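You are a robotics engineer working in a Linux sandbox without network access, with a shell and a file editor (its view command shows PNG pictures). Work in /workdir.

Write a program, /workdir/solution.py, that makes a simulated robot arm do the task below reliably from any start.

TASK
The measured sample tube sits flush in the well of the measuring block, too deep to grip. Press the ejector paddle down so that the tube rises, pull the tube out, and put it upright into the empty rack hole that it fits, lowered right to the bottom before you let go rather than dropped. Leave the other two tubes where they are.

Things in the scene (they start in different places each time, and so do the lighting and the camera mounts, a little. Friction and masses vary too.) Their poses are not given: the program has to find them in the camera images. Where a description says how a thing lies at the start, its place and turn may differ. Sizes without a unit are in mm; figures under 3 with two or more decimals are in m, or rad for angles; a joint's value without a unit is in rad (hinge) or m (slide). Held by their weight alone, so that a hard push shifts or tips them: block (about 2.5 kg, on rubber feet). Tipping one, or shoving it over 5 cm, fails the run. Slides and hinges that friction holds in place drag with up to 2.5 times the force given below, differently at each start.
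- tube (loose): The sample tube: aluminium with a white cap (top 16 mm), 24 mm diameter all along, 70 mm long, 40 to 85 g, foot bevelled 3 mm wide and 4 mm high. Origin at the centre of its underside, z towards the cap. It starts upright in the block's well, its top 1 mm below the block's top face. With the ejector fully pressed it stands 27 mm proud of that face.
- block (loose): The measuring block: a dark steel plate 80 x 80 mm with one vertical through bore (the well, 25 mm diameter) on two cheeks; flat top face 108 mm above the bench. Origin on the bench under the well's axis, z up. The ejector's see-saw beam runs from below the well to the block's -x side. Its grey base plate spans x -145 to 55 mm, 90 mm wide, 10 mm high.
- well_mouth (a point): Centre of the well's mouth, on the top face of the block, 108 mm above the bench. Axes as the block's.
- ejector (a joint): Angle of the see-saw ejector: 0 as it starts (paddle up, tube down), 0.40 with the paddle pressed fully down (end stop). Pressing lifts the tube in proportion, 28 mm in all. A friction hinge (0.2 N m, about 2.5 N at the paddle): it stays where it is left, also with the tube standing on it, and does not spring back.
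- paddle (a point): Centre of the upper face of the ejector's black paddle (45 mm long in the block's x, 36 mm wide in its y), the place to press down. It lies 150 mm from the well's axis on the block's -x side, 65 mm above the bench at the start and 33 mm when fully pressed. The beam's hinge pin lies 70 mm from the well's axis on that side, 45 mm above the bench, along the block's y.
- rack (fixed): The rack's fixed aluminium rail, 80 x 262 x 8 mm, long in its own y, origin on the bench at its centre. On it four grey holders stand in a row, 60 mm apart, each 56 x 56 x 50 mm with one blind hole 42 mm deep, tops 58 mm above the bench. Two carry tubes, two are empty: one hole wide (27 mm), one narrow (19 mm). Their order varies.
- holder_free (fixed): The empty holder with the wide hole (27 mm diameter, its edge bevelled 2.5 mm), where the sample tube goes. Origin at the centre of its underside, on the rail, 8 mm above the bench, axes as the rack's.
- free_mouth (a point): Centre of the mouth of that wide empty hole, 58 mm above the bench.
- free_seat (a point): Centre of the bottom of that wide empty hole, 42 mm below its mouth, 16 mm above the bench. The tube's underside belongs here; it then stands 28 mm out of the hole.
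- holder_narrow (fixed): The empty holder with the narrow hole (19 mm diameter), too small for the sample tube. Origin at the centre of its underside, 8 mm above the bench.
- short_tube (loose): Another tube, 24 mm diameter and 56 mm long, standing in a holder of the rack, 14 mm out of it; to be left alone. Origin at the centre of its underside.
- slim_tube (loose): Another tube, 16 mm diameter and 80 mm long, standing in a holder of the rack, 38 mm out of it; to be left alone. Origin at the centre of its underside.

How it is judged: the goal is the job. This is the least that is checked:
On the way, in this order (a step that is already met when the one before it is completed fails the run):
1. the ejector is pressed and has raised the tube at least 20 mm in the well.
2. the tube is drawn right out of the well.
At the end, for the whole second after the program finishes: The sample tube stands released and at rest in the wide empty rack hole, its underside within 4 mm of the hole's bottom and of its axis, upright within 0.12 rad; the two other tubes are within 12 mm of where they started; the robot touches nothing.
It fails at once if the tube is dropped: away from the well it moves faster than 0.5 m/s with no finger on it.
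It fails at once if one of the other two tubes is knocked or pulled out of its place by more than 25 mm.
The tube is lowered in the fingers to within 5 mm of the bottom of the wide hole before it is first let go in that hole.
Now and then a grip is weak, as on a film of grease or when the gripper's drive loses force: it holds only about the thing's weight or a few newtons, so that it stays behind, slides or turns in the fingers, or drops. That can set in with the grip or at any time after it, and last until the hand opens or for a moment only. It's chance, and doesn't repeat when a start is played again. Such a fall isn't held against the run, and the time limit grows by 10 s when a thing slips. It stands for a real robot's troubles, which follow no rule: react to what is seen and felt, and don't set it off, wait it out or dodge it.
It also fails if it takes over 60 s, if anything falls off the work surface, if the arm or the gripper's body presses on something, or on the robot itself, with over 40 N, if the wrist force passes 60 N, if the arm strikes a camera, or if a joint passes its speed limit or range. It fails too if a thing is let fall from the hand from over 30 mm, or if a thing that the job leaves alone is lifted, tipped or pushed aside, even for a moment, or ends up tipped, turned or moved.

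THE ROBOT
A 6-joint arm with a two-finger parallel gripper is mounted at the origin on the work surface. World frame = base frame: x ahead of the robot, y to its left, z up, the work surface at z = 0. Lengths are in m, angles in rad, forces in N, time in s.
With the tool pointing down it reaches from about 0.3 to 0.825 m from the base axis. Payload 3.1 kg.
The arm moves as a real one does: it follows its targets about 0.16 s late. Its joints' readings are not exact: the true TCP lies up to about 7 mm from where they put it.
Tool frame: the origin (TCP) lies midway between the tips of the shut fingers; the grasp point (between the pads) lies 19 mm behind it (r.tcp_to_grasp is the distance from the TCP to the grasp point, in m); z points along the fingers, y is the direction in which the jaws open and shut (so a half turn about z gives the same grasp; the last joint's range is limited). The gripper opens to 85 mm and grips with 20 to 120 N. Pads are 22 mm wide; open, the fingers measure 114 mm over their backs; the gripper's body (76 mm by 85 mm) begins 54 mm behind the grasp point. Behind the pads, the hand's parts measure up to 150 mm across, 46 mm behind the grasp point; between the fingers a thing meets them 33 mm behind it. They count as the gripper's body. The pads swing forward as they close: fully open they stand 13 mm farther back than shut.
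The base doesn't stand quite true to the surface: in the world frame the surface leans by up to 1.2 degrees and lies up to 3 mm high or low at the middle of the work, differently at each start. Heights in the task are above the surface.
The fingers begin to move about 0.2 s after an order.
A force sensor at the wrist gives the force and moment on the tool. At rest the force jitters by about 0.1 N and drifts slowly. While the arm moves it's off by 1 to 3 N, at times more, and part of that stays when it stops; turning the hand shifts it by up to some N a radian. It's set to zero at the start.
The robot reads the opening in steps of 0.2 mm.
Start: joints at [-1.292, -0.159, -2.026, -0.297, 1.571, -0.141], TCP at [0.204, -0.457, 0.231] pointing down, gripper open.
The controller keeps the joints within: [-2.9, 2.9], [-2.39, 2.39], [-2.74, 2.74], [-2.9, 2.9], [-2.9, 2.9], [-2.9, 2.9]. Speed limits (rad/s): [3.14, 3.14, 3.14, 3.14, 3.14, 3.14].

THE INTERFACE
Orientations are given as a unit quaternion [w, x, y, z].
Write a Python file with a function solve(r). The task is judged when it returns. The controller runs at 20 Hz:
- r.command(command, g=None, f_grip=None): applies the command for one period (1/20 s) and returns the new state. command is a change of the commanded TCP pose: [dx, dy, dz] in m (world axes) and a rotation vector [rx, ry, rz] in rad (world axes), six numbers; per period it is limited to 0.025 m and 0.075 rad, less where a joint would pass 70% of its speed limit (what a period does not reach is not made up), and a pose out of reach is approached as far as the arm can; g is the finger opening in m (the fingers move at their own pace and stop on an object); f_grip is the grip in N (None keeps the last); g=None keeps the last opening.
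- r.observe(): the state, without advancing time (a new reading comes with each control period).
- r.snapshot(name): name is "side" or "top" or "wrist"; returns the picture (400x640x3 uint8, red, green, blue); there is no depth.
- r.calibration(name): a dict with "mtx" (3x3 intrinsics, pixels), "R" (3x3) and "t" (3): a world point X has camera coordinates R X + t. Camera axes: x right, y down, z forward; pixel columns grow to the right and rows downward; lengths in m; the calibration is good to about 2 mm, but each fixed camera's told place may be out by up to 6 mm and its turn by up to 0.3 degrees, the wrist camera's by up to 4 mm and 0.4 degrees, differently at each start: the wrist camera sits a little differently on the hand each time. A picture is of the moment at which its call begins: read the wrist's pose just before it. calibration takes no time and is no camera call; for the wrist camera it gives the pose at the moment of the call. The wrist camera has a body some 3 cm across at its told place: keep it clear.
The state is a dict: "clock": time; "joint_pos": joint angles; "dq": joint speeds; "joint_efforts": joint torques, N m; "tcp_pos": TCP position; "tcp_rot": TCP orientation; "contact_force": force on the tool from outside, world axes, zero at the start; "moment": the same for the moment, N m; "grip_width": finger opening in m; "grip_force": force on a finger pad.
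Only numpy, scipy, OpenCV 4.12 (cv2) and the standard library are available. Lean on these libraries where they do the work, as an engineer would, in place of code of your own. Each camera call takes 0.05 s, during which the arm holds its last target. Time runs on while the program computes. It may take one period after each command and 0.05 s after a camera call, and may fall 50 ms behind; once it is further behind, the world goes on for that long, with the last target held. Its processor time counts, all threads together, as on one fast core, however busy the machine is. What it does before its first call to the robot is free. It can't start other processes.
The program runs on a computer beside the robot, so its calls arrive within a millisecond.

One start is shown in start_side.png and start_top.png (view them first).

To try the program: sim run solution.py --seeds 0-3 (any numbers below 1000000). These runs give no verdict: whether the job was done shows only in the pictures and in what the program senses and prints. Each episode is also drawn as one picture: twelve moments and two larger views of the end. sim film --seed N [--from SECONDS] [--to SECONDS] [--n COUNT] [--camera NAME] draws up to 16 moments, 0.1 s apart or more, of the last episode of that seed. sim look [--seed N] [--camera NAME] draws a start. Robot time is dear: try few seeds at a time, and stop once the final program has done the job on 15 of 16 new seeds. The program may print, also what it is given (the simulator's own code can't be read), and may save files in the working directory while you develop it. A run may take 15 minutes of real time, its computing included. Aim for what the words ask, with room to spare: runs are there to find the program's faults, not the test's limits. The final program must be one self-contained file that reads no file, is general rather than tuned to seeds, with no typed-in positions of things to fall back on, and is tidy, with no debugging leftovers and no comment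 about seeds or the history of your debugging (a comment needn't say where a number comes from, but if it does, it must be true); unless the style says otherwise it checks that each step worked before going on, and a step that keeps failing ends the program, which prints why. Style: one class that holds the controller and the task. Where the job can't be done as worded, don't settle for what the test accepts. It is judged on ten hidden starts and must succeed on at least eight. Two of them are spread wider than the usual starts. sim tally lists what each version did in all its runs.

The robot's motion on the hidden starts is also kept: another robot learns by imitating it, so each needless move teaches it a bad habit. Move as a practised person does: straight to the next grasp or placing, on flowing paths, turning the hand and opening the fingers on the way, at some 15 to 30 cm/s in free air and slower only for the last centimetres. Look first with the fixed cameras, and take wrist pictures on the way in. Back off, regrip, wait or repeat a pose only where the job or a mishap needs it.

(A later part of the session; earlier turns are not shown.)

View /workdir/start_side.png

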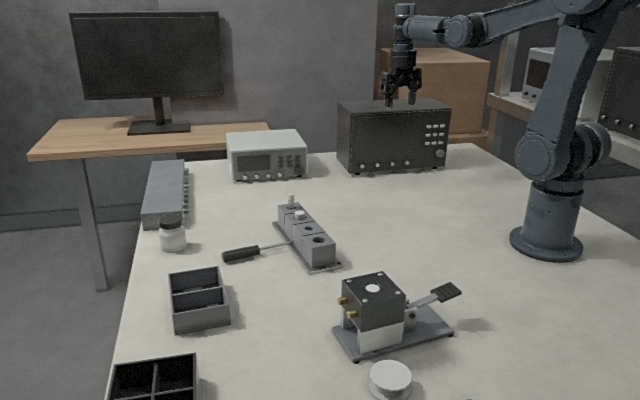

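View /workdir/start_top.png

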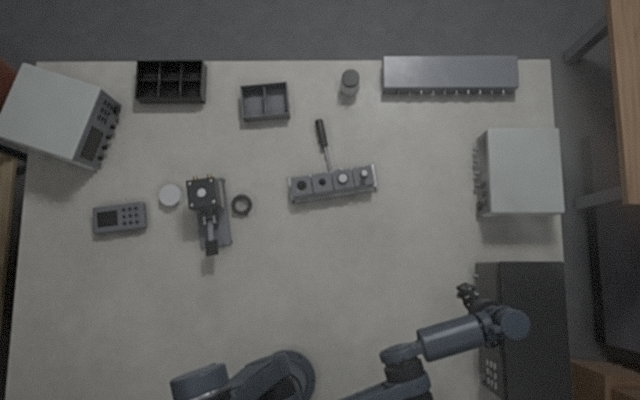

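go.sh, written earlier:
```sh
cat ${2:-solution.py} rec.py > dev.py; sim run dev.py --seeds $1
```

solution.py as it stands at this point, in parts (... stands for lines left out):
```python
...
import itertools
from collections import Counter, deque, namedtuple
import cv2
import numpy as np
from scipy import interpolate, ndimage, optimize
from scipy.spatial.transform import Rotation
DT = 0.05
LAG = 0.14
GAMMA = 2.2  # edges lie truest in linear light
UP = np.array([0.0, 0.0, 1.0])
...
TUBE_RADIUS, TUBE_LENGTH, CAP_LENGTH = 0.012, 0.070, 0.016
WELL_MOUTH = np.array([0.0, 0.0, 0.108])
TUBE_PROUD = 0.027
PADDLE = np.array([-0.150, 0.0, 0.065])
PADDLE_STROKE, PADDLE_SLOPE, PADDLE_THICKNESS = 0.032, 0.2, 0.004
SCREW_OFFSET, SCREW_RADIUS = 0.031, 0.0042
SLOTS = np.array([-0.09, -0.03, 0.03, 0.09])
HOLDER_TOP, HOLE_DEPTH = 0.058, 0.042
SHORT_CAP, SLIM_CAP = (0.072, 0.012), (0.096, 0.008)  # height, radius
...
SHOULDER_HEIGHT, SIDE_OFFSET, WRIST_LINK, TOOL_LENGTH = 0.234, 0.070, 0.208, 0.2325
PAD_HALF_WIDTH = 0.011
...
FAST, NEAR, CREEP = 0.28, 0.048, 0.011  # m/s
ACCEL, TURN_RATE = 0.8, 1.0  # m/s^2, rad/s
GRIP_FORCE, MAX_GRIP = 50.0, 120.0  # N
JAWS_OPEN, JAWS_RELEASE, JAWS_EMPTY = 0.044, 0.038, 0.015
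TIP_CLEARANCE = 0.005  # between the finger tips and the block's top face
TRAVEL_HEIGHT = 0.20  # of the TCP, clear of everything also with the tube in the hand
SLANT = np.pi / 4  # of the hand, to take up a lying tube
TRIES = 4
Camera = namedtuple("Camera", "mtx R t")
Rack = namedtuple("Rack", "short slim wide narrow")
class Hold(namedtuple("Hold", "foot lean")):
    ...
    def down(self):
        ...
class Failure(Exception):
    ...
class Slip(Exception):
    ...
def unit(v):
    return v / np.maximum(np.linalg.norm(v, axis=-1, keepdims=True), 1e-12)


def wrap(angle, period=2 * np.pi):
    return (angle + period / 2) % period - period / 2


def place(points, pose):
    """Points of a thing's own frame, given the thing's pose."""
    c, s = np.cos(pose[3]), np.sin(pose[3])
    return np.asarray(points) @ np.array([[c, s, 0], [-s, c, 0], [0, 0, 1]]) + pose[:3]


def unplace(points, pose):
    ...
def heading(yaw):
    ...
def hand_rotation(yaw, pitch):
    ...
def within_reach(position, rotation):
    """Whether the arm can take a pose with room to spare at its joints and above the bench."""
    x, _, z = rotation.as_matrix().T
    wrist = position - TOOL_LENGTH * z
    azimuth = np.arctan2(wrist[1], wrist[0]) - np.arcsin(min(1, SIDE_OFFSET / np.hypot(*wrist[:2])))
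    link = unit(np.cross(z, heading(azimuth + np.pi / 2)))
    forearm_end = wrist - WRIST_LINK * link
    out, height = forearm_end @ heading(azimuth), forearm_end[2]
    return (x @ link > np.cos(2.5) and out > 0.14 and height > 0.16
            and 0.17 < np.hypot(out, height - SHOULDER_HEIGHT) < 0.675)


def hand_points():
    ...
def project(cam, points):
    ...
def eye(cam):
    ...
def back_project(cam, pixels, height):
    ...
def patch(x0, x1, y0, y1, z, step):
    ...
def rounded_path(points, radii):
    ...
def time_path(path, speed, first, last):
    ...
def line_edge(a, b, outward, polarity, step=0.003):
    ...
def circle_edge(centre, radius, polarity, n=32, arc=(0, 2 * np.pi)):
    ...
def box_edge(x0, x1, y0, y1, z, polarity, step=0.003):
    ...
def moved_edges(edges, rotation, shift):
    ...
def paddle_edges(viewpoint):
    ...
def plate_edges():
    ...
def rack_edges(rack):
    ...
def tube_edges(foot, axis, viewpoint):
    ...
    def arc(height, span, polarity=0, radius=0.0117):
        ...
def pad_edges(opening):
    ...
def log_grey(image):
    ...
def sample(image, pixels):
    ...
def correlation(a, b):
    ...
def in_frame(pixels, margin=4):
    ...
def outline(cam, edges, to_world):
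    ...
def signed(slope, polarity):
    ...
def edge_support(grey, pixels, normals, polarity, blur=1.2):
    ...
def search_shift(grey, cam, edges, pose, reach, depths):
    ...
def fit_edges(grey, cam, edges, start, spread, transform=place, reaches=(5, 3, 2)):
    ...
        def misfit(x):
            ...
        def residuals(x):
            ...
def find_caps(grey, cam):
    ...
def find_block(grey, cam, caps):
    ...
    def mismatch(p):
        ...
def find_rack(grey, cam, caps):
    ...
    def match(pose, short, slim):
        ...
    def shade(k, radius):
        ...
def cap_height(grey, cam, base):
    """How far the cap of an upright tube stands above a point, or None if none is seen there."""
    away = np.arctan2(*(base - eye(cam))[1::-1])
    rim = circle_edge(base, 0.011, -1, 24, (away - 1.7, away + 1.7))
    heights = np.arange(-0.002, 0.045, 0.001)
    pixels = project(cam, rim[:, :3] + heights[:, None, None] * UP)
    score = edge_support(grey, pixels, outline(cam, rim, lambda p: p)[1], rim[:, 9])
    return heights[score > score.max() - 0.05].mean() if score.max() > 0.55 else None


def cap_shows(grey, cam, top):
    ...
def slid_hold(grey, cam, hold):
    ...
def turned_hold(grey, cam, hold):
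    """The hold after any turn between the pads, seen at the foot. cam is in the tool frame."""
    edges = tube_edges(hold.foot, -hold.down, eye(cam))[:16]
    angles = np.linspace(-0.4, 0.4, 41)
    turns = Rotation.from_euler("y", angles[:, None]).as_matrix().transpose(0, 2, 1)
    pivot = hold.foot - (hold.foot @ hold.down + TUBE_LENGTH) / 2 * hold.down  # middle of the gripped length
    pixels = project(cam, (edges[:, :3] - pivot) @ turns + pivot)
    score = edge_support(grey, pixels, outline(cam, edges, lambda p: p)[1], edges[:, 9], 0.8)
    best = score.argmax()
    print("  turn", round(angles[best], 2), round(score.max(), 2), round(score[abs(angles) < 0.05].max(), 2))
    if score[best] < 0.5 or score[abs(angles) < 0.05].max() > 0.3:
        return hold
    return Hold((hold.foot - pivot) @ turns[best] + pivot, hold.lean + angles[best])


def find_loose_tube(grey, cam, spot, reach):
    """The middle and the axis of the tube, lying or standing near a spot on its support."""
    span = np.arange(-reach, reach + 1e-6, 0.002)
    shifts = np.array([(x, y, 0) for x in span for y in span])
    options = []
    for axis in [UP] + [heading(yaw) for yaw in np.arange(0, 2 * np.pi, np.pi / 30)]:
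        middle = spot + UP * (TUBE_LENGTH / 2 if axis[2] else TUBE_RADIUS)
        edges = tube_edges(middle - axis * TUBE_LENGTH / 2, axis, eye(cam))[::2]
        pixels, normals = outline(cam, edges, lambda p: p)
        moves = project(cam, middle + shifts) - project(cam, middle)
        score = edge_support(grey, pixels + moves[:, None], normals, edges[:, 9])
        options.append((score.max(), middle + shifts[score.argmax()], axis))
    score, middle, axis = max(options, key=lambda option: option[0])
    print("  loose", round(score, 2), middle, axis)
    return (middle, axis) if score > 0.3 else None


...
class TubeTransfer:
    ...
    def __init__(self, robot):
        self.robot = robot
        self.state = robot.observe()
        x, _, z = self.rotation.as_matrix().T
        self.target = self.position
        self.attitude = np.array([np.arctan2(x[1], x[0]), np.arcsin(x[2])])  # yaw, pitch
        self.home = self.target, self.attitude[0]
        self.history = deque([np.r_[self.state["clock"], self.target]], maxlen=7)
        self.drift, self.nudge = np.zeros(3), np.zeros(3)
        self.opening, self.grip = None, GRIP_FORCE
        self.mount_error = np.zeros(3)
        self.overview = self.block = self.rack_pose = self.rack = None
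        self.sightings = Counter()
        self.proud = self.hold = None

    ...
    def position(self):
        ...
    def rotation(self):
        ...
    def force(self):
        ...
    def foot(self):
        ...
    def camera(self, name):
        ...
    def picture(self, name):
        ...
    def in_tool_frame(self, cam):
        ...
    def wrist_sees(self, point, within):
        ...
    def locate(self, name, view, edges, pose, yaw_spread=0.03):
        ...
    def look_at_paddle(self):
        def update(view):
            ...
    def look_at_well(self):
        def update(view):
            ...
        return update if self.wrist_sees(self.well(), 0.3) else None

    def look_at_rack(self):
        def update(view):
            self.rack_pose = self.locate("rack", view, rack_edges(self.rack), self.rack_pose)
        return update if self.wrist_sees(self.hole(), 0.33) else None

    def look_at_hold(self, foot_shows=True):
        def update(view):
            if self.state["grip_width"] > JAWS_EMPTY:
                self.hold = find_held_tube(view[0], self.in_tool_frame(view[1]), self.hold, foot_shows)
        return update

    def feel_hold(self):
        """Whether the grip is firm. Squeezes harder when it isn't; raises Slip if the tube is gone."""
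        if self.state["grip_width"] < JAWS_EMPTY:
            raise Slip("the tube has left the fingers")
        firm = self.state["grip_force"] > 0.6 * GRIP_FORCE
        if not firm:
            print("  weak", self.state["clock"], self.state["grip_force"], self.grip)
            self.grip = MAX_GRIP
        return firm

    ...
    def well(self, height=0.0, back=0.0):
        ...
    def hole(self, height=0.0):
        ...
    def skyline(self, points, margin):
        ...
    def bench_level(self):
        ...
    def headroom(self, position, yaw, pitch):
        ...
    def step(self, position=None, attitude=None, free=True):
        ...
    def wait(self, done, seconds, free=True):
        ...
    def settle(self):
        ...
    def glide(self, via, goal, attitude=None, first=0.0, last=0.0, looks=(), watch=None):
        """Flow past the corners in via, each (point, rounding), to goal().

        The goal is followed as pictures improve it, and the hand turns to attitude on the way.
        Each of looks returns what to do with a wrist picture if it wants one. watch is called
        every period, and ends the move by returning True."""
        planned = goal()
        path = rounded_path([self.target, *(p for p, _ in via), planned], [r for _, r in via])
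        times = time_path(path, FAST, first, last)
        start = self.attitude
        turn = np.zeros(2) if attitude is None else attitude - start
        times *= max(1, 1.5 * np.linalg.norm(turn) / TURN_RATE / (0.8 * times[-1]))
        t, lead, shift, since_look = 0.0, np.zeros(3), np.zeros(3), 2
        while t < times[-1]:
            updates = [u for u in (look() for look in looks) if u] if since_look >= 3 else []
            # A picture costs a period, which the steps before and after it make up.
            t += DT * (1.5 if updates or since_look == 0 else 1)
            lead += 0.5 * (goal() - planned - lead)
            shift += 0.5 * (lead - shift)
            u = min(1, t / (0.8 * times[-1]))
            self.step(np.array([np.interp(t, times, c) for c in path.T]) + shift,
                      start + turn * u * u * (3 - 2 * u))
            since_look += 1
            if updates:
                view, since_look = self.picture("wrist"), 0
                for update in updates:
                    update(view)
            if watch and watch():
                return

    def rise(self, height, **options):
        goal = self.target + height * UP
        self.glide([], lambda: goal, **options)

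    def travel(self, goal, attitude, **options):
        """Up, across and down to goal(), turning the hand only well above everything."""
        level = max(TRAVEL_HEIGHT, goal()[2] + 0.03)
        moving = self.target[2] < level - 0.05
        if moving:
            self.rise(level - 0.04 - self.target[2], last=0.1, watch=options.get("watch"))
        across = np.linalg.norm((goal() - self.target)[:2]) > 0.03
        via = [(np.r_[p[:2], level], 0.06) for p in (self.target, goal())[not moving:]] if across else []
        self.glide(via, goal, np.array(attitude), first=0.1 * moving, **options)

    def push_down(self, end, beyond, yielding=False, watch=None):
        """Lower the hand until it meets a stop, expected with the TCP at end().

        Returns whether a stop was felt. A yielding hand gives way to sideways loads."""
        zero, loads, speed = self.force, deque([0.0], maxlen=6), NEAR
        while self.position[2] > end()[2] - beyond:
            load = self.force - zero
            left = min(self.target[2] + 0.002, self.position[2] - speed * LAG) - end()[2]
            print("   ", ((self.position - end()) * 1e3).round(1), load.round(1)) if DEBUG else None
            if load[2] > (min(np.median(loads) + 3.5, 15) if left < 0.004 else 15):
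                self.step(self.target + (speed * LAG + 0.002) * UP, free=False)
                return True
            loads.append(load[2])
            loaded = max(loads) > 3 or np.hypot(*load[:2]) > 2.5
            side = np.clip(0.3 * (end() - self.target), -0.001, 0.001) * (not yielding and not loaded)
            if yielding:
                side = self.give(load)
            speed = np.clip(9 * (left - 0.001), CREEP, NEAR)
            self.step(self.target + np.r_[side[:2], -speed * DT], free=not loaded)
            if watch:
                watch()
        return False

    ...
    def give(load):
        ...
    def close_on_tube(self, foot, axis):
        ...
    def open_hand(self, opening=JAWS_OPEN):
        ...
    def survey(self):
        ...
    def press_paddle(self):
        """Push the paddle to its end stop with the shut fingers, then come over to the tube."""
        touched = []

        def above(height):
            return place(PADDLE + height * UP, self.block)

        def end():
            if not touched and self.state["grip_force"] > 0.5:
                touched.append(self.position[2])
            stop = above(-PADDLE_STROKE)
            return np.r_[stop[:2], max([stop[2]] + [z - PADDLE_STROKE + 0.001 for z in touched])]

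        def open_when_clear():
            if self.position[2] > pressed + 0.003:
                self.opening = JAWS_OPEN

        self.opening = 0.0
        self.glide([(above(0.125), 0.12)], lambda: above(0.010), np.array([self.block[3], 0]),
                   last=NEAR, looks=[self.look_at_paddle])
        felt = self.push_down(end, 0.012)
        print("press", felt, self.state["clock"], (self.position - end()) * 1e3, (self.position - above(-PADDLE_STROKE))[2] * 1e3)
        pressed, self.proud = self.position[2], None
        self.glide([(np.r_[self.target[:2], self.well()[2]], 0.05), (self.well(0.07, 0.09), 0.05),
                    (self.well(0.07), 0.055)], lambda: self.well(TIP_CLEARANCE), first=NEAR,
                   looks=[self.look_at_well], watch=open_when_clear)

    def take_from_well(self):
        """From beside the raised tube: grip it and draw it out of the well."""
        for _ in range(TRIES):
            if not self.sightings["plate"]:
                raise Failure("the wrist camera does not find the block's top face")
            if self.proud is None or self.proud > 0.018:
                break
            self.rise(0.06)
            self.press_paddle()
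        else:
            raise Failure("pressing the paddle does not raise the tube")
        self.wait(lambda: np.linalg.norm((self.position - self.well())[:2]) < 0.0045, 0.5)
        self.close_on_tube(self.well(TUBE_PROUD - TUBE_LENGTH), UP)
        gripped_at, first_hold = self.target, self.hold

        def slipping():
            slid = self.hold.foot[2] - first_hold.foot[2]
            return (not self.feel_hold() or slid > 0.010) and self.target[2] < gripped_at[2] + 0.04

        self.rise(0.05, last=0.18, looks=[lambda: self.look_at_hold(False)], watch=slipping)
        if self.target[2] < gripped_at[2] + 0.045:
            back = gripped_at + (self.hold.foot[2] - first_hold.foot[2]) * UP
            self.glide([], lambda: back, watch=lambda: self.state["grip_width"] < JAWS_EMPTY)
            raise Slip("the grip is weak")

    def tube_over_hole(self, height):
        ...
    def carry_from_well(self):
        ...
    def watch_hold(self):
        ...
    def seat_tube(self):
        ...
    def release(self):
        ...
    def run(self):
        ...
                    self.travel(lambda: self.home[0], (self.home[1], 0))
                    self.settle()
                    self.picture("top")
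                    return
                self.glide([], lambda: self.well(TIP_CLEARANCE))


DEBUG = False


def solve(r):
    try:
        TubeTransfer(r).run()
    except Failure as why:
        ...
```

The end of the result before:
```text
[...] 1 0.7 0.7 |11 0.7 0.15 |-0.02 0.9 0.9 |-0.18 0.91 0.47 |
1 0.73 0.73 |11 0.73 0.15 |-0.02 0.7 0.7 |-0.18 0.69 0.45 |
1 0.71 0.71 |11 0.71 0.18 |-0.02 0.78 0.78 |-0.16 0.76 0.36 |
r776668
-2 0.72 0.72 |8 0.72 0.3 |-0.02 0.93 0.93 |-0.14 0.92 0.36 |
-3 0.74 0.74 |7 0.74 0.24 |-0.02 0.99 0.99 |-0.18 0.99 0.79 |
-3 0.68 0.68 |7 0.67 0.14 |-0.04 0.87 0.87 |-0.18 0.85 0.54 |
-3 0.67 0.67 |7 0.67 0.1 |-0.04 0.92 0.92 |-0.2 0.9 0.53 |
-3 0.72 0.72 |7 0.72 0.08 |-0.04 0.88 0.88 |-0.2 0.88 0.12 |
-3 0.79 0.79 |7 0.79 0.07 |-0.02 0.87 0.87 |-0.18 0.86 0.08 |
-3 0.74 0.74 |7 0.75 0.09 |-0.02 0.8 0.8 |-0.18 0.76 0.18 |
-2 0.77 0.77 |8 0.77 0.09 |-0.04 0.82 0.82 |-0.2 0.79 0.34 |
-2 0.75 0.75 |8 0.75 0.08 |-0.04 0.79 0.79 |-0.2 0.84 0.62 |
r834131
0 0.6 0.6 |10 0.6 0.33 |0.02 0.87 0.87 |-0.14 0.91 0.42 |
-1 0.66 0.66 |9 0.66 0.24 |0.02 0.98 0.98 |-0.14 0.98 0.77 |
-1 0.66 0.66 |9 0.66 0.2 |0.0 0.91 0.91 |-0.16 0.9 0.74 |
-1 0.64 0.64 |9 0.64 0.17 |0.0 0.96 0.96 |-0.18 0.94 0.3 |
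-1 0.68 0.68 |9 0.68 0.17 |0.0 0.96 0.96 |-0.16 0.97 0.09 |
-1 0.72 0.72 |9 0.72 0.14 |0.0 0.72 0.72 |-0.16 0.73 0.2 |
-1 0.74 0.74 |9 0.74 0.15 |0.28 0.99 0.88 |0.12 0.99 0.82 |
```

```bash
cd /workdir; python - <<'E'
s=open('solution.py').read()
def rep(a,b,n=1):
    global s
    assert s.count(a)>=1,a
    s=s.replace(a,b)
def between(a,b,new):
    global s
    i=s.index(a);j=s.index(b,i);s=s[:i]+new+s[j:]
rep("score[best] < 0.5 or score[abs(angles) < 0.05].max() > 0.3","score[best] < 0.7 or score[abs(angles) < 0.05].max() > 0.35")
rep("out > 0.14","out > 0.09")
rep('''def place(points''','''def ease(u):
    u = np.clip(u, 0, 1)
    return u * u * (3 - 2 * u)


def bearing(v):
    return np.arctan2(v[1], v[0])


def place(points''')
rep("np.arctan2(wrist[1], wrist[0])","bearing(wrist)");rep("np.arctan2(*(base - eye(cam))[1::-1])","bearing(base - eye(cam))");rep("np.arctan2(x[1], x[0])","bearing(x)")
rep("self.proud = self.hold = None","self.proud = self.hold = self.placing_yaw = None")
between("    def look_at_hold","    def feel_hold",'''    def look_at_hold(self):
        def update(view):
            if self.state["grip_width"] > JAWS_EMPTY:
                grey, cam = view[0], self.in_tool_frame(view[1])
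                self.hold = turned_hold(grey, cam, slid_hold(grey, cam, self.hold))
        return update if self.skyline(self.foot[None], 0.02)[0] + 0.03 < self.foot[2] else None

''')
rep('''        start = self.attitude
        turn = np.zeros(2) if attitude is None else attitude - start
        times *= max(1, 1.5 * np.linalg.norm(turn) / TURN_RATE / (0.8 * times[-1]))
''','''        yaw0, pitch0 = self.attitude
        yaw1, pitch1 = self.attitude if attitude is None else attitude
        # A slanted hand straightens while it swivels, which keeps the wrist off the bench.
        swivels = abs(yaw1 - yaw0) > 0.2
        sweep = np.hypot(yaw1 - yaw0, 2 * max(abs(pitch0), abs(pitch1)) if swivels else pitch1 - pitch0)
        times *= max(1, 1.5 * sweep / TURN_RATE / (0.8 * times[-1]))
''')
rep('''            u = min(1, t / (0.8 * times[-1]))
            self.step(np.array([np.interp(t, times, c) for c in path.T]) + shift,
                      start + turn * u * u * (3 - 2 * u))
''','''            u = t / (0.8 * times[-1])
            leave, arrive = (ease(2 * u), ease(2 * u - 1)) if swivels else (ease(u), ease(u))
            self.step(np.array([np.interp(t, times, c) for c in path.T]) + shift,
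                      np.array([yaw0 + (yaw1 - yaw0) * ease(u), pitch0 * (1 - leave) + pitch1 * arrive]))
''')
rep("np.array([self.block[3], 0]),","(self.block[3], 0),")
between("    def travel(","    def push_down",'''    def travel(self, goal, attitude, **options):
        """Up clear of everything, then across to a high goal(), turning the hand, and stop."""
        low = self.target[2] < TRAVEL_HEIGHT - 0.05
        if low:
            self.rise(TRAVEL_HEIGHT - 0.04 - self.target[2], last=0.08, watch=options.get("watch"))
        middle = (self.target + goal()) / 2
        via = [(np.r_[middle[:2], max(middle[2], TRAVEL_HEIGHT) + 0.03], 0.3)]
        far = np.linalg.norm(goal() - self.target) > 0.08
        self.glide(via * far, goal, attitude, first=0.08 * low, **options)
        self.settle()

''')
rep("far = np.linalg.norm(goal() - self.target) > 0.08","far = bool(np.linalg.norm(goal() - self.target) > 0.08)")
between("    def take_from_well","DEBUG = False",'''    def fetch_from_well(self):
        """From beside the raised tube: grip it, draw it out and carry it to the wide hole."""
        for _ in range(TRIES):
            if not self.sightings["plate"]:
                raise Failure("the wrist camera does not find the block's top face")
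            if self.proud is None or self.proud > 0.017:
                break
            self.rise(0.06)
            self.press_paddle()
        else:
            raise Failure("pressing the paddle does not raise the tube")
        self.wait(lambda: np.linalg.norm((self.position - self.well())[:2]) < 0.0045, 0.5)
        if not any(self.draw_out() for _ in range(TRIES)):
            raise Failure("the grip stays weak")
        self.placing_yaw = self.attitude[0]
        self.glide([(self.target + 0.04 * UP, 0.06), (self.tube_over_hole(0.085), 0.07)],
                   lambda: self.tube_over_hole(0.010), first=0.18, last=NEAR,
                   looks=[self.look_at_rack, self.look_at_hold], watch=self.watch_hold)

    def draw_out(self):
        """Grip and lift. If the grip feels weak while the well still guides the tube, set it back."""
        self.close_on_tube(self.well(TUBE_PROUD - TUBE_LENGTH), UP)
        gripped_at = self.target

        def guided():
            return self.target[2] < gripped_at[2] + 0.035

        if self.feel_hold():
            self.rise(0.05, last=0.18, watch=lambda: not self.feel_hold() and guided())
        if not guided():
            return True
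        self.grip = GRIP_FORCE
        if self.target[2] > gripped_at[2] + 0.001:
            self.glide([], lambda: gripped_at, watch=self.watch_hold)
        self.open_hand(JAWS_RELEASE)
        return False

    def tube_over_hole(self, height):
        """Where the TCP is when the held tube's foot is at a height above the wide hole's mouth."""
        return self.hole(height) - hand_rotation(self.placing_yaw, -self.hold.lean).apply(self.hold.foot)

    def watch_hold(self):
        self.feel_hold()

    def seat_tube(self):
        """Lower the tube, from just above the wide hole, until it stands on the bottom."""
        for attempt, offset in enumerate([(0, 0), (0, 0), (4, 0), (-4, 0), (0, 4), (0, -4)]):
            aside = place(np.r_[offset, 0] / 1000, (0, 0, 0, self.placing_yaw))
            if attempt:
                self.rise(self.hole(0.045)[2] - self.foot[2], watch=self.watch_hold)
                self.settle()
            if attempt or abs(self.attitude[1] + self.hold.lean) > 0.04:
                self.glide([], lambda: self.tube_over_hole(0.010) + aside, (self.placing_yaw, -self.hold.lean),
                           looks=[self.look_at_rack, self.look_at_hold], watch=self.watch_hold)
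                self.settle()
            self.push_down(lambda: self.tube_over_hole(-HOLE_DEPTH) + aside, 0.012, True, self.watch_hold)
            short = self.foot[2] - self.hole(-HOLE_DEPTH)[2]
            print("seat", self.state["clock"], (self.foot - self.hole(-HOLE_DEPTH)) * 1e3)
            if short < (0.020 if attempt else 0.010):
                return
        raise Failure("the tube does not go down into the hole")

    def release(self):
        """Let go, draw back, and see that the tube stands at the bottom of the hole."""
        self.open_hand(JAWS_RELEASE)
        goal = self.target - 0.055 * self.rotation.apply(UP) * abs(np.cos(self.attitude[1])) + 0.02 * abs(self.attitude[1]) * UP
        self.glide([], lambda: goal)
        self.wait(lambda: self.position[2] > goal[2] - 0.008, 0.5)
        height = cap_height(*self.picture("wrist"), self.hole())
        print("final", height)
        if height is None or abs(height - (TUBE_LENGTH - HOLE_DEPTH)) > 0.009:
            raise Slip("the tube is not seen at the bottom of the hole")

    # -- after a slip

    def recover(self):
        """Find the tube again and bring it to the wide hole."""
        self.open_hand()
        for mouth in (self.well, self.hole):
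            if np.linalg.norm((self.position - mouth())[:2]) < 0.05 and self.retake(mouth):
                return
        self.travel(lambda: self.home[0], (self.home[1], 0))
        view = self.picture("top")
        for mouth in (self.well, self.hole):
            if cap_shows(*view, mouth(TUBE_PROUD)) and self.retake(mouth):
                return
        for spot in self.changed_spots(view[0]):
            found = self.inspect(spot)
            if found:
                self.pick_up(*found)
                return self.bring_to_hole()
        raise Failure("the tube has fallen and is not to be seen")

    def retake(self, mouth):
        """If the tube stands in the well or in the hole, grip it there and carry on."""
        attitude = (self.block[3], 0)
        turned = np.abs(self.attitude - attitude).max() > 0.2
        if turned or np.linalg.norm((self.target - mouth())[:2]) > 0.05:
            self.travel(lambda: np.r_[mouth()[:2], TRAVEL_HEIGHT - 0.02], attitude)
        if not 0.044 < self.target[2] - mouth()[2] < 0.1 or np.linalg.norm((self.target - mouth())[:2]) > 0.005:
            self.glide([], lambda: mouth(0.055), attitude)
        self.settle()
        view = self.picture("wrist")
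        if mouth == self.well:
            self.block = self.locate("plate", view, plate_edges(), self.block)
        else:
            self.rack_pose = self.locate("rack", view, rack_edges(self.rack), self.rack_pose)
        self.proud = cap_height(*view, mouth())
        print("retake", self.proud)
        if self.proud is None:
            return False
        self.glide([], lambda: mouth(TIP_CLEARANCE + 0.001))
        if mouth == self.well:
            self.fetch_from_well()
        else:
            self.placing_yaw = self.attitude[0]
            self.close_on_tube(mouth(self.proud - TUBE_LENGTH), UP)
        return True

    def changed_spots(self, grey):
        """Where the top picture differs most from the first one, as points on the support there."""
        first, cam = self.overview
        change = cv2.GaussianBlur(grey - first, (0, 0), 1.2)
        change = abs(change - cv2.blur(change, (61, 61)))
        for point in np.linspace((-0.165, 0, 0.05), (-0.04, 0, 0.05), 12).tolist() + [WELL_MOUTH]:
            cv2.circle(change, project(cam, place(point, self.block)).round().astype(int), 10, 0, -1)
        change = cv2.GaussianBlur(np.minimum(change, 0.25), (0, 0), 5)
        v, u = np.nonzero(change == cv2.dilate(change, np.ones((25, 25))))
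        spots = []
        for pixel in np.c_[u, v][np.argsort(-change[v, u])]:
            for height in (WELL_MOUTH[2], HOLDER_TOP, 0.0):
                spot = back_project(cam, pixel[None], height + TUBE_RADIUS)
                if self.skyline(spot, 0)[0] == height:
                    break
            x, y, _ = spot[0]
            if x > 0.25 and np.hypot(x, y) < 0.85 and np.linalg.norm((x, y) - self.home[0][:2]) > 0.15:
                spots.append(np.array([x, y, height + self.bench_level()]))
                print("  spot", spots[-1], change[pixel[1], pixel[0]]) if len(spots) < 4 else None
        return spots[:3]

    def inspect(self, spot):
        """Look down on a spot: the middle and the axis of the tube there, or None."""
        yaw = bearing(spot)
        hover = spot - 0.05 * heading(yaw) * (np.hypot(*spot[:2]) > 0.38)
        self.travel(lambda: np.r_[hover[:2], max(0.15, spot[2] + 0.11)], (yaw, 0))
        return find_loose_tube(*self.picture("wrist"), spot, 0.03)

    def bare(self, points):
        """Whether the first top picture shows nothing but bench under all of the points."""
        grey, cam = self.overview
        edges = ndimage.gaussian_gradient_magnitude(grey, 1.5) > 0.025
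        return not sample(ndimage.maximum_filter(edges, 7), project(cam, points * [1, 1, 0])).any()

    def slanted_grasp(self, middle, axis):
        """The TCP and the yaw for taking a lying tube by its cap, or None if there is no room."""
        tcp, yaw = middle + (TUBE_LENGTH / 2 - 0.012) * axis - 0.003 * UP, bearing(-axis)
        yaw = bearing(tcp) + wrap(yaw - bearing(tcp))
        if self.headroom(tcp, yaw, SLANT) < 0.003:
            return None
        points = tcp + hand_rotation(yaw, SLANT).apply(hand_points())
        low = (points[:, 2] < self.bench_level() + 0.05) & (np.linalg.norm(points - tcp, axis=1) > 0.05)
        return (tcp, yaw) if self.bare(points[low]) else None

    def pick_up(self, middle, axis):
        """Take up a loose tube so that it can be put upright."""
        if axis[2]:
            top = middle + (TUBE_LENGTH / 2 + TIP_CLEARANCE - TUBE_PROUD) * UP
            self.glide([(np.r_[top[:2], self.target[2]], 0.05)], lambda: top)
            self.settle()
            return self.close_on_tube(middle - TUBE_LENGTH / 2 * UP, UP)
        for _ in range(TRIES):
            grasp = self.slanted_grasp(middle, axis)
            if grasp:
                return self.grip_lying(middle, axis, *grasp, SLANT)
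            found = self.inspect(self.lay_in_the_open(middle, axis))
            if not found:
                raise Slip("the tube is not where it was laid")
            middle, axis = found
        raise Failure("there is no room to take the tube up")

    def grip_lying(self, middle, axis, tcp, yaw, pitch):
        """Close in on a lying tube, feel for its support with the finger tips, and grip."""
        fingers = hand_rotation(yaw, pitch).apply(UP)
        standoff = tcp - 0.06 * fingers + 0.015 * UP
        self.travel(lambda: np.r_[standoff[:2], max(0.16, standoff[2] + 0.02)], (yaw, pitch))
        self.glide([], lambda: standoff)
        self.settle()
        closer = find_loose_tube(*self.picture("wrist"), middle - TUBE_RADIUS * UP, 0.01, axis)
        if closer:
            tcp, middle = tcp + closer[0] - middle, closer[0]
        self.glide([(tcp + 0.03 * UP, 0.03)], lambda: tcp + 0.012 * UP, last=NEAR)
        corner = (PAD_HALF_WIDTH * np.sin(pitch) - 0.003 * np.cos(pitch)) * UP
        touch = np.r_[tcp[:2], middle[2] - TUBE_RADIUS] + corner
        if self.push_down(lambda: touch + 0.002 * UP, 0.012):
            print("touch", (self.position - touch) * 1e3)
            level = self.position[2] - corner[2]
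            if abs(level + TUBE_RADIUS - middle[2]) < 0.007:
                middle = np.r_[middle[:2], level + TUBE_RADIUS]
            self.step(np.r_[self.target[:2], self.position[2] + 0.003], free=False)
        self.close_on_tube(middle - TUBE_LENGTH / 2 * axis, axis)

    def lay_in_the_open(self, middle, axis):
        """Move a tube that lies awkwardly, with the hand upright, to where a slanted hand gets at it."""
        level, around = self.bench_level(), patch(-0.05, 0.05, -0.05, 0.05, 0, 0.01)
        spots = sorted(patch(0.36, 0.66, -0.36, 0.36, level + TUBE_RADIUS, 0.03),
                       key=lambda spot: np.linalg.norm(spot - middle))
        yaw = bearing(middle) + wrap(bearing(axis) - bearing(middle), np.pi)
        flip = np.sign(heading(yaw) @ axis)
        side = np.sign(yaw - bearing(middle)) or 1
        options = ((spot, bearing(spot) + s * np.pi / 2) for spot in spots for s in (side, -side)
                   if not self.skyline(spot[None], 0.06)[0] and self.bare(spot + around))
        spot, new_yaw = next(((p, y) for p, y in options if self.slanted_grasp(p, flip * heading(y))), (None, 0))
        if spot is None:
            raise Failure("there is no clear place to lay the tube")
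        grips = [middle + along * axis - 0.010 * UP for along in (0, 0.012, -0.012, 0.024, -0.024)]
        tcp = max(grips, key=lambda p: min(self.headroom(p, yaw, 0), 0.005))
        self.grip_lying(middle, axis, tcp, yaw, 0)
        down = spot + place(unplace(self.position, np.r_[middle, yaw]), (0, 0, 0, new_yaw))
        self.travel(lambda: np.r_[down[:2], 0.16], (new_yaw, 0), watch=self.watch_hold)
        self.glide([], lambda: down + 0.015 * UP, last=NEAR, watch=self.watch_hold)
        self.push_down(lambda: down + 0.002 * UP, 0.015, watch=self.watch_hold)
        self.open_hand()
        return spot - TUBE_RADIUS * UP

    def bring_to_hole(self):
        """Turn the held tube upright on the way to the wide hole, from a side with room for the hand."""
        def merit(yaw):
            seated = self.hole(-HOLE_DEPTH) - hand_rotation(yaw, -self.hold.lean).apply(self.hold.foot)
            return min(self.headroom(seated, yaw, -self.hold.lean), 0.008) - 0.001 * abs(yaw - self.attitude[0])

        self.placing_yaw = max(bearing(self.hole()) + np.arange(-2.2, 2.21, 0.1), key=merit)
        print("placing", self.placing_yaw, merit(self.placing_yaw), self.hold)
        self.travel(lambda: self.tube_over_hole(0.07), (self.placing_yaw, -self.hold.lean),
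                    looks=[self.look_at_rack, self.look_at_hold], watch=self.watch_hold)
        self.glide([], lambda: self.tube_over_hole(0.010), last=NEAR,
                   looks=[self.look_at_rack], watch=self.watch_hold)

    def run(self):
        self.survey()
        self.press_paddle()
        for fetch in [self.fetch_from_well] + [self.recover] * TRIES:
            try:
                fetch()
                self.seat_tube()
                self.release()
                return
            except Slip as why:
                print(f"{why} at {self.state['clock']:.1f} s")
        raise Failure("the tube keeps slipping")


''')
rep("def find_loose_tube(grey, cam, spot, reach):","def find_loose_tube(grey, cam, spot, reach, known_axis=None):")
rep("    for axis in [UP] + [heading(yaw) for yaw in np.arange(0, 2 * np.pi, np.pi / 30)]:","    axes = [UP] + [heading(yaw) for yaw in np.arange(0, 2 * np.pi, np.pi / 30)]\n    for axis in axes if known_axis is None else [known_axis]:")
open('solution.py','w').write(s)
E
sed -i 's/^DEBUG = False/DEBUG = True/' solution.py; sh go.sh 4-6
```

```text
seed 4: ran (13.0 s)
  peaks (forces smoothed over 0.04 s; joint_speed as a share of its limit): {'wrist_N': 17.83, 'joint_speed': 0.31}
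  printed:
    pads [-1.5 -0.5  4.1 -3.2] 1.0
    [0.54179921 0.28759614 0.         0.00518367] [ 0.59411128 -0.23755497  0.          3.05965137] Rack(short=1, slim=3, wide=0, narrow=2) 0.8787701321486123 0.7726549281906709
    paddle 2.75 [546.2 294.4   8.5   4.2] 0.91
    paddle 3.0 [546.3 295.1   6.2   3.6] 0.92
    paddle 3.25 [546.8 294.8   6.5   5.9] 0.89
        [ 0.2  0.8 61.8] [0. 0. 0.]
        [-0.1  1.  54.7] [-3.   1.1 -1.2]
        [-0.1  1.2 50. ] [-2.6  0.4 -0.6]
        [ 0.4  1.1 46.8] [-1.9  1.8  0. ]
        [ 0.8  1.  43.7] [-3.   1.5 -1.8]
        [ 0.9  0.9 40.7] [-2.9  0.7 -0.1]
        [ 1.   0.8 37.8] [-2.7  0.6  0.2]
        [ 1.1  0.6 35. ] [-2.6  0.5 -0. ]
        [ 1.3  0.7 31. ] [-5.2  0.7  3.7]
        [ 1.6  0.4 28.4] [-5.4  1.3  1.8]
        [ 1.8  0.1 25.8] [-5.5  1.6  2.5]
        [ 2.  -0.3 23.2] [-4.7  1.1  2.1]
        [ 2.3 -0.8 20.6] [-4.9  2.3  1.6]
        [ 2.4 -1.1 18. ] [-4.5  2.1  1.8]
        [ 2.6 -1.4 15.5] [-5.1  1.5  2.6]
        [ 2.7 -1.6 13. ] [-5.   1.8  2.9]
        [ 2.7 -1.7 10.5] [-5.3  2.7  2. ]
        [ 2.7 -1.7  8.1] [-4.7  3.   1.5]
        [ 2.8 -1.8  5.9] [-4.4  3.7  2.1]
        [ 3.  -2.1  4.1] [-4.1  3.8  2.9]
        [ 3.2 -2.2  2.8] [-3.6  3.6  2.7]
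        [ 3.3 -2.2  1.9] [-3.2  4.   2.6]
        [ 3.3 -2.2  1.1] [-3.5  4.2  3.8]
        [ 3.5 -2.1  0.9] [-7.9  1.9  9.5]
    press True 4.65 [ 3.62543012 -1.96857343  0.65536388] 2.292105686676878
    plate 5.5 [547.6 293.6   8.7   4.2] 0.76
    plate 5.75 [547.7 292.8   8.5   5.3] 0.78
      proud 0.026000000000000002
    plate 6.0 [548.  292.4   8.5   4.8] 0.61
      proud 0.026500000000000003
    at grip [ 0.3  2.2 -0.3] [-2.2  6.7 -4.1]
    foot [-0.30408137  1.43908629 47.29407452] 49.144826940028 [-0.92617453 -7.53088843  3.45425181]
      slid 2 0.71 0.71
      turn 0.0 0.91 0.91
      slid 2 0.58 0.58
      turn -0.4 0.78 0.59
      slid 1 0.65 0.65
      turn -0.4 0.7 0.58
      slid 1 0.63 0.63
      turn -0.4 0.72 0.53
      slid 1 0.63 0.63
      turn -0.38 0.7 0.57
    rack 8.7 [ 607.4 -236.2   10.4 3091.6] 0.63
      slid 1 0.66 0.66
      turn -0.38 0.7 0.65
    rack 8.95 [ 606.5 -237.1   10.2 3091.2] 0.61
      slid 1 0.62 0.62
      turn 0.0 0.76 0.76
    rack 9.2 [ 605.3 -237.7    9.5 3098. ] 0.54
      slid 1 0.66 0.66
      turn -0.02 0.86 0.86
        [ 3.7  0.8 69.8] [0. 0. 0.]
        [ 3.5  0.2 64. ] [-1.2 -0.1  1.4]
        [ 3.8 -0.  60.5] [-1.4  0.3  1.5]
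        [ 3.5  0.1 57. ] [-0.7 -0.   1.7]
        [ 3.   0.3 53.4] [-1.1 -0.5  1.1]
        [ 2.5  0.4 50.1] [-0.5 -0.   2.3]
        [ 2.1  0.6 46.9] [-1.2 -0.   1.7]
        [ 1.8  0.9 43.9] [-0.9 -0.9  1.9]
        [ 1.7  1.1 41. ] [-1.5 -0.4  1.9]
        [ 1.6  1.2 38.1] [-1.1 -0.3  2. ]
        [ 1.6  1.2 35.5] [-0.7 -1.4  2. ]
        [ 1.7  1.3 32.9] [-1.4 -1.   1.7]
        [ 1.8  1.3 30.4] [-2.7 -0.6  1.8]
        [ 1.8  1.3 28. ] [-1.5 -1.   1.5]
        [ 1.8  1.3 25.6] [-1.3 -0.8  1.9]
        [ 1.8  1.3 23.2] [-2.7 -0.3  1. ]
        [ 1.8  1.4 20.8] [-1.8  0.2  0.9]
        [ 1.8  1.4 18.4] [-1.8 -0.3  1.5]
        [ 1.8  1.4 16. ] [-0.9  0.9  2. ]
        [ 1.8  1.4 13.6] [-0.8  0.6  1.1]
        [ 1.7  1.4 11.2] [-1.3 -0.1  1.1]
        [1.7 1.4 8.8] [-1.3  0.1  0.5]
        [1.7 1.4 6.4] [-1.7  0.5  1. ]
        [1.6 1.5 4.3] [-1.3  0.1  1. ]
        [1.6 1.5 2.6] [-1.9 -0.5  0.9]
        [1.6 1.5 1.4] [-1.6 -0.1  1.3]
        [1.7 1.4 0.5] [-1.3 -0.3  1.2]
        [2.2 1.3 0.4] [-2.  -0.3  4.2]
        [2.5 1.1 0.4] [-3.8  0.3  7.6]
    seat 10.75 [2.73986715 0.87939249 0.33509827]
    final 0.0235
    TAG 899946 T 11.65
seed 5: ran (13.05 s)
  peaks (forces smoothed over 0.04 s; joint_speed as a share of its limit): {'wrist_N': 17.34, 'joint_speed': 0.32}
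  printed:
    pads [0.7 0.5 2.9 3.7] 0.9428571428571428
    [ 0.6794313   0.08820645  0.         -0.20707033] [ 0.45720144 -0.31637645  0.         -0.18111653] Rack(short=1, slim=3, wide=0, narrow=2) 0.8322122316612895 0.7672119546104343
    paddle 2.35 [ 684.2   91.4   10.1 -184.4] 0.91
    paddle 2.6 [ 684.2   92.7    7.6 -184.1] 0.9
    paddle 2.85 [ 684.3   92.4    8.1 -184.6] 0.91
        [ 0.7  2.  58.2] [0. 0. 0.]
        [ 0.4  2.2 52.2] [ 0.  -1.4 -0.6]
        [ 0.7  1.9 48.5] [ 1.5 -0.8  1.5]
        [ 0.8  1.7 45.4] [0.4 0.  2. ]
        [ 0.5  1.5 42. ] [ 0.2 -0.   2.3]
        [ 0.1  1.3 38.6] [0.9 0.6 0.9]
        [-0.2  0.7 35.4] [ 0.1 -0.3 -0.1]
        [-0.2  0.3 31. ] [-4.   0.6  5.2]
        [-0.   0.2 28.6] [-3.4  1.5  4.9]
        [-0.1 -0.1 25.8] [-2.   2.2  5.1]
        [-0.1 -0.4 23. ] [-3.1  4.1  4.9]
        [-0.1 -0.7 20.4] [-2.1  4.7  4. ]
        [-0.1 -1.1 17.7] [-1.2  4.5  4.9]
        [-0.1 -1.4 15.2] [-1.   3.5  4.6]
        [-0.1 -1.5 12.7] [-1.7  4.4  5.3]
        [-0.  -1.6 10.3] [-1.7  4.   4.8]
        [-0.  -1.6  7.9] [-1.1  5.9  4.4]
        [ 0.1 -1.7  5.8] [-1.   5.6  5.5]
        [ 0.2 -1.7  4. ] [0.4 5.7 5.4]
        [ 0.3 -1.7  2.5] [1.2 5.2 5.9]
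        [ 0.4 -1.7  1.4] [0.3 5.5 5.5]
        [ 0.5 -1.7  0.6] [0.6 5.3 5.2]
        [ 0.6 -1.7 -0.1] [0.7 5.3 5.5]
        [ 0.8 -1.6 -0.3] [-3.1  5.4 10.2]
    press True 4.3 [ 0.91480207 -1.58401685 -0.57615714] 1.0400355583723848
    plate 5.15 [ 683.9   90.7   10.7 -189.3] 0.76
    plate 5.4 [ 683.8   90.3   10.1 -185.1] 0.81
      proud 0.027
    plate 5.65 [ 683.8   90.2   10.1 -183.9] 0.61
      proud 0.027000000000000003
    at grip [ 1.3 -0.4  0.1] [ 1.9  3.2 -2.4]
    foot [-1.07263188  0.29624923 47.48298727] 48.88363279402256 [-1.41129954 -0.14208935  0.92600773]
      slid 1 0.67 0.67
      turn 0.26 0.9 0.87
      slid 1 0.5 0.5
      turn 0.0 0.92 0.92
      slid 1 0.52 0.52
      turn -0.02 0.95 0.95
      slid 0 0.5 0.5
      turn -0.02 0.93 0.93
      slid 1 0.54 0.54
      turn 0.0 0.93 0.93
      slid 1 0.6 0.6
      turn 0.0 0.8 0.8
      slid 1 0.66 0.66
      turn 0.0 0.99 0.99
    rack 8.7 [ 463.3 -320.     3.  -182.3] 0.54
      slid 1 0.69 0.69
      turn 0.0 0.76 0.76
    rack 8.95 [ 462.9 -320.2    2.5 -184.5] 0.56
      slid 1 0.65 0.65
      turn -0.38 0.73 0.48
    rack 9.2 [ 463.2 -320.5    2.6 -184.5] 0.55
      slid 1 0.57 0.57
      turn 0.24 0.96 0.9
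        [-1.6 -2.2 67.6] [0. 0. 0.]
        [-1.6 -2.5 58.3] [0.3 0.5 0.3]
        [-1.1 -2.4 56.2] [1.2 1.2 1.2]
        [-0.7 -2.1 54.1] [0.7 1.1 0.3]
        [-0.5 -1.5 51.3] [0.  1.1 0.6]
        [-0.3 -0.6 48.2] [ 0.3 -0.   0.5]
        [-0.1  0.2 45.2] [0.6 0.5 0.2]
        [ 0.3  1.  42.3] [ 0.3 -0.1  1.7]
        [ 0.8  1.8 39.6] [1.1 0.3 1.4]
        [ 1.4  2.2 37.2] [ 0.  -1.5  3.9]
        [ 1.7  1.5 35.8] [ 0.9 -1.1  2.5]
        [ 1.   1.5 32.5] [ 0.6 -2.1  0.7]
        [ 0.4  1.3 29.7] [ 0.8 -0.6  1.3]
        [ 0.2  1.1 27.1] [0.5 0.7 1.1]
        [ 0.3  1.2 24.6] [ 0.3 -0.1  0.7]
        [ 0.3  1.2 22.3] [ 0.4 -0.   1.4]
        [ 0.3  1.2 19.8] [ 0.5 -0.1  1.7]
        [ 0.3  1.2 17.4] [0.6 0.4 1.5]
        [ 0.3  1.2 15. ] [0.9 0.1 1.2]
        [ 0.3  1.3 12.6] [0.9 0.6 0.9]
        [ 0.3  1.3 10.3] [ 0.5 -0.5  0.3]
        [0.4 1.3 7.9] [ 0.5  0.4 -0. ]
        [0.4 1.3 5.7] [0.2 0.6 1. ]
        [0.4 1.3 3.8] [0.1 0.3 0.8]
        [0.4 1.4 2.3] [0.1 1.  0.6]
        [0.4 1.3 1.1] [0.5 1.2 0.8]
        [0.5 1.3 0.3] [0.4 0.9 0.6]
        [ 0.6  1.4 -0.4] [0.3 0.7 0.5]
        [ 0.7  1.5 -0.9] [0.3 0.8 0.4]
        [ 1.   1.4 -1.1] [-0.2  0.7  2.1]
        [ 1.3  1.3 -1.2] [-0.1  1.2  4.1]
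    seat 10.8 [ 1.50090558  1.13339289 -1.22739662]
    final 0.0275
    TAG 776128 T 11.7
seed 6: ran (11.85 s)
  peaks (forces smoothed over 0.04 s; joint_speed as a share of its limit): {'wrist_N': 15.89, 'joint_speed': 0.32}
  printed:
    pads [-2.2  0.7 -1.8 -3.2] 1.0
    [ 0.60206713  0.17303655  0.         -0.06900151] [ 0.54371288 -0.18029123  0.         -0.25288848] Rack(short=1, slim=2, wide=3, narrow=0) 0.8877908186279021 0.8416139951804028
    paddle 2.4 [607.4 178.3  10.8 -75.1] 0.92
    paddle 2.65 [607.4 180.1   7.9 -72.9] 0.92
    paddle 2.9 [607.9 179.3   8.5 -74.5] 0.91
        [ 0.3  1.1 63.6] [0. 0. 0.]
        [ 0.2  1.6 56.2] [ 0.8 -1.4  0.6]
        [ 0.3  1.8 51. ] [-0.4 -2.4  0.1]
        [ 0.6  1.6 47.2] [-0.2 -3.  -0.3]
        [ 0.9  1.4 44. ] [ 0.4 -2.   0.7]
        [ 1.   1.1 40.9] [-0.4 -2.3  0.6]
        [ 1.   0.9 37.8] [-0.  -2.1  1. ]
        [ 1.1  0.4 34.8] [ 0.5 -2.6 -0.1]
        [ 1.3  0.1 31. ] [-2.1 -3.2  2.7]
        [ 1.5 -0.3 28.3] [-1.7 -1.4  3.5]
        [ 1.5 -0.7 25.5] [-2.3 -1.2  2.8]
        [ 1.6 -1.2 22.8] [-2.3 -0.3  2.9]
        [ 1.7 -1.8 20.2] [-1.7 -1.2  3. ]
        [ 1.8 -2.2 17.6] [-1.4 -0.2  3.3]
        [ 1.9 -2.6 15. ] [-1.7 -0.1  2.4]
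        [ 1.9 -2.8 12.6] [-2.2  0.3  3.5]
        [ 1.9 -2.8 10.1] [-1.1  0.9  2.9]
        [ 2.  -2.9  7.7] [-1.8  1.   3.6]
        [ 2.1 -3.1  5.5] [-1.   0.5  3.6]
        [ 2.2 -3.3  3.7] [-0.4  0.1  3.5]
        [ 2.3 -3.4  2.4] [0.6 0.6 3. ]
        [ 2.4 -3.6  1.4] [0.7 0.4 3.3]
        [ 2.5 -3.6  0.8] [-2.4  0.2  7.9]
    press True 4.3 [ 2.69696249 -3.52471609  0.48499964] 1.6471923158006065
    plate 5.15 [608.5 177.8   9.9 -78.3] 0.76
    plate 5.4 [608.6 177.2   9.7 -77.1] 0.79
      proud 0.025
    plate 5.65 [608.8 176.8   9.7 -76.6] 0.59
      proud 0.025500000000000002
    at grip [ 2.8 -1.3  1.7] [-0.8  5.7 -4.1]
    foot [-1.57583305  0.48477369 48.64249635] 48.97600270807743 [-1.36165668 -1.68886781  2.27847491]
      slid 1 0.77 0.77
      turn 0.0 0.95 0.95
      slid 1 0.68 0.68
      turn -0.4 0.87 0.47
      slid 1 0.78 0.78
      turn -0.4 0.86 0.8
    rack 7.7 [ 551.3 -177.8    7.7 -250.5] 0.69
      slid 1 0.81 0.81
      turn -0.02 0.97 0.97
    rack 7.95 [ 550.6 -178.     8.2 -247.6] 0.65
      slid 1 0.78 0.78
      turn -0.4 0.8 0.69
    rack 8.2 [ 551.1 -178.2    8.2 -256.2] 0.59
      slid 1 0.8 0.8
      turn 0.26 1.0 0.97
        [-1.4 -0.5 67.9] [0. 0. 0.]
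        [-1.3 -0.7 58.7] [-0.1  0.3 -0.9]
        [-0.9 -0.8 56.6] [0.2 0.2 1.3]
        [-0.6 -0.9 54.4] [0.2 0.9 0.5]
        [-0.7 -0.9 51.6] [-0.   1.1  0.7]
        [-0.9 -0.7 48.6] [0.  0.9 0.6]
        [-1.1 -0.2 45.5] [-0.   0.4  1.4]
        [-1.1  0.5 42.6] [-0.4  0.8  0.7]
        [-1.1  1.1 39.9] [0.8 0.5 1.5]
        [-0.6  1.2 38. ] [ 1.6 -0.4  2.5]
        [-0.6  1.4 35.5] [ 1.8 -1.1  1.7]
        [-0.7  1.3 32.9] [ 2.4 -1.7  0.7]
        [-0.7  1.4 30.5] [ 2.  -1.9  1.8]
        [-0.8  1.3 28. ] [ 2.2 -2.2  1.3]
        [-0.8  1.4 25.5] [ 2.2 -1.5  1.4]
        [-0.8  1.5 23.1] [ 3.5 -1.6  2.2]
        [-0.8  1.5 20.7] [ 3.4 -2.9  1.6]
        [-0.8  1.5 18.2] [ 3.4 -2.5  1.3]
        [-0.8  1.5 15.8] [ 3.  -2.5  2.1]
        [-0.7  1.6 13.3] [ 3.7 -4.   2.4]
        [-0.6  1.6 10.9] [ 3.1 -4.6  1.7]
        [-0.6  1.6  8.4] [ 4.4 -3.8  2.1]
        [-0.6  1.6  6. ] [ 4.  -3.5  0.8]
        [-0.5  1.6  4. ] [ 3.8 -3.8  1.1]
        [-0.5  1.6  2.2] [ 2.9 -3.3  1.2]
        [-0.4  1.6  0.9] [ 2.5 -3.6  1.1]
        [0.2 1.6 0.8] [-0.4 -2.   8.7]
    seat 9.6 [0.53410075 1.68545182 0.80185252]
    final 0.0275
    TAG 887857 T 10.5
seed 4 drawn, picture: /workdir/pics/film_12_4.png
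seed 5 drawn, picture: /workdir/pics/film_12_5.png
seed 6 drawn, picture: /workdir/pics/film_12_6.png
3 run
```

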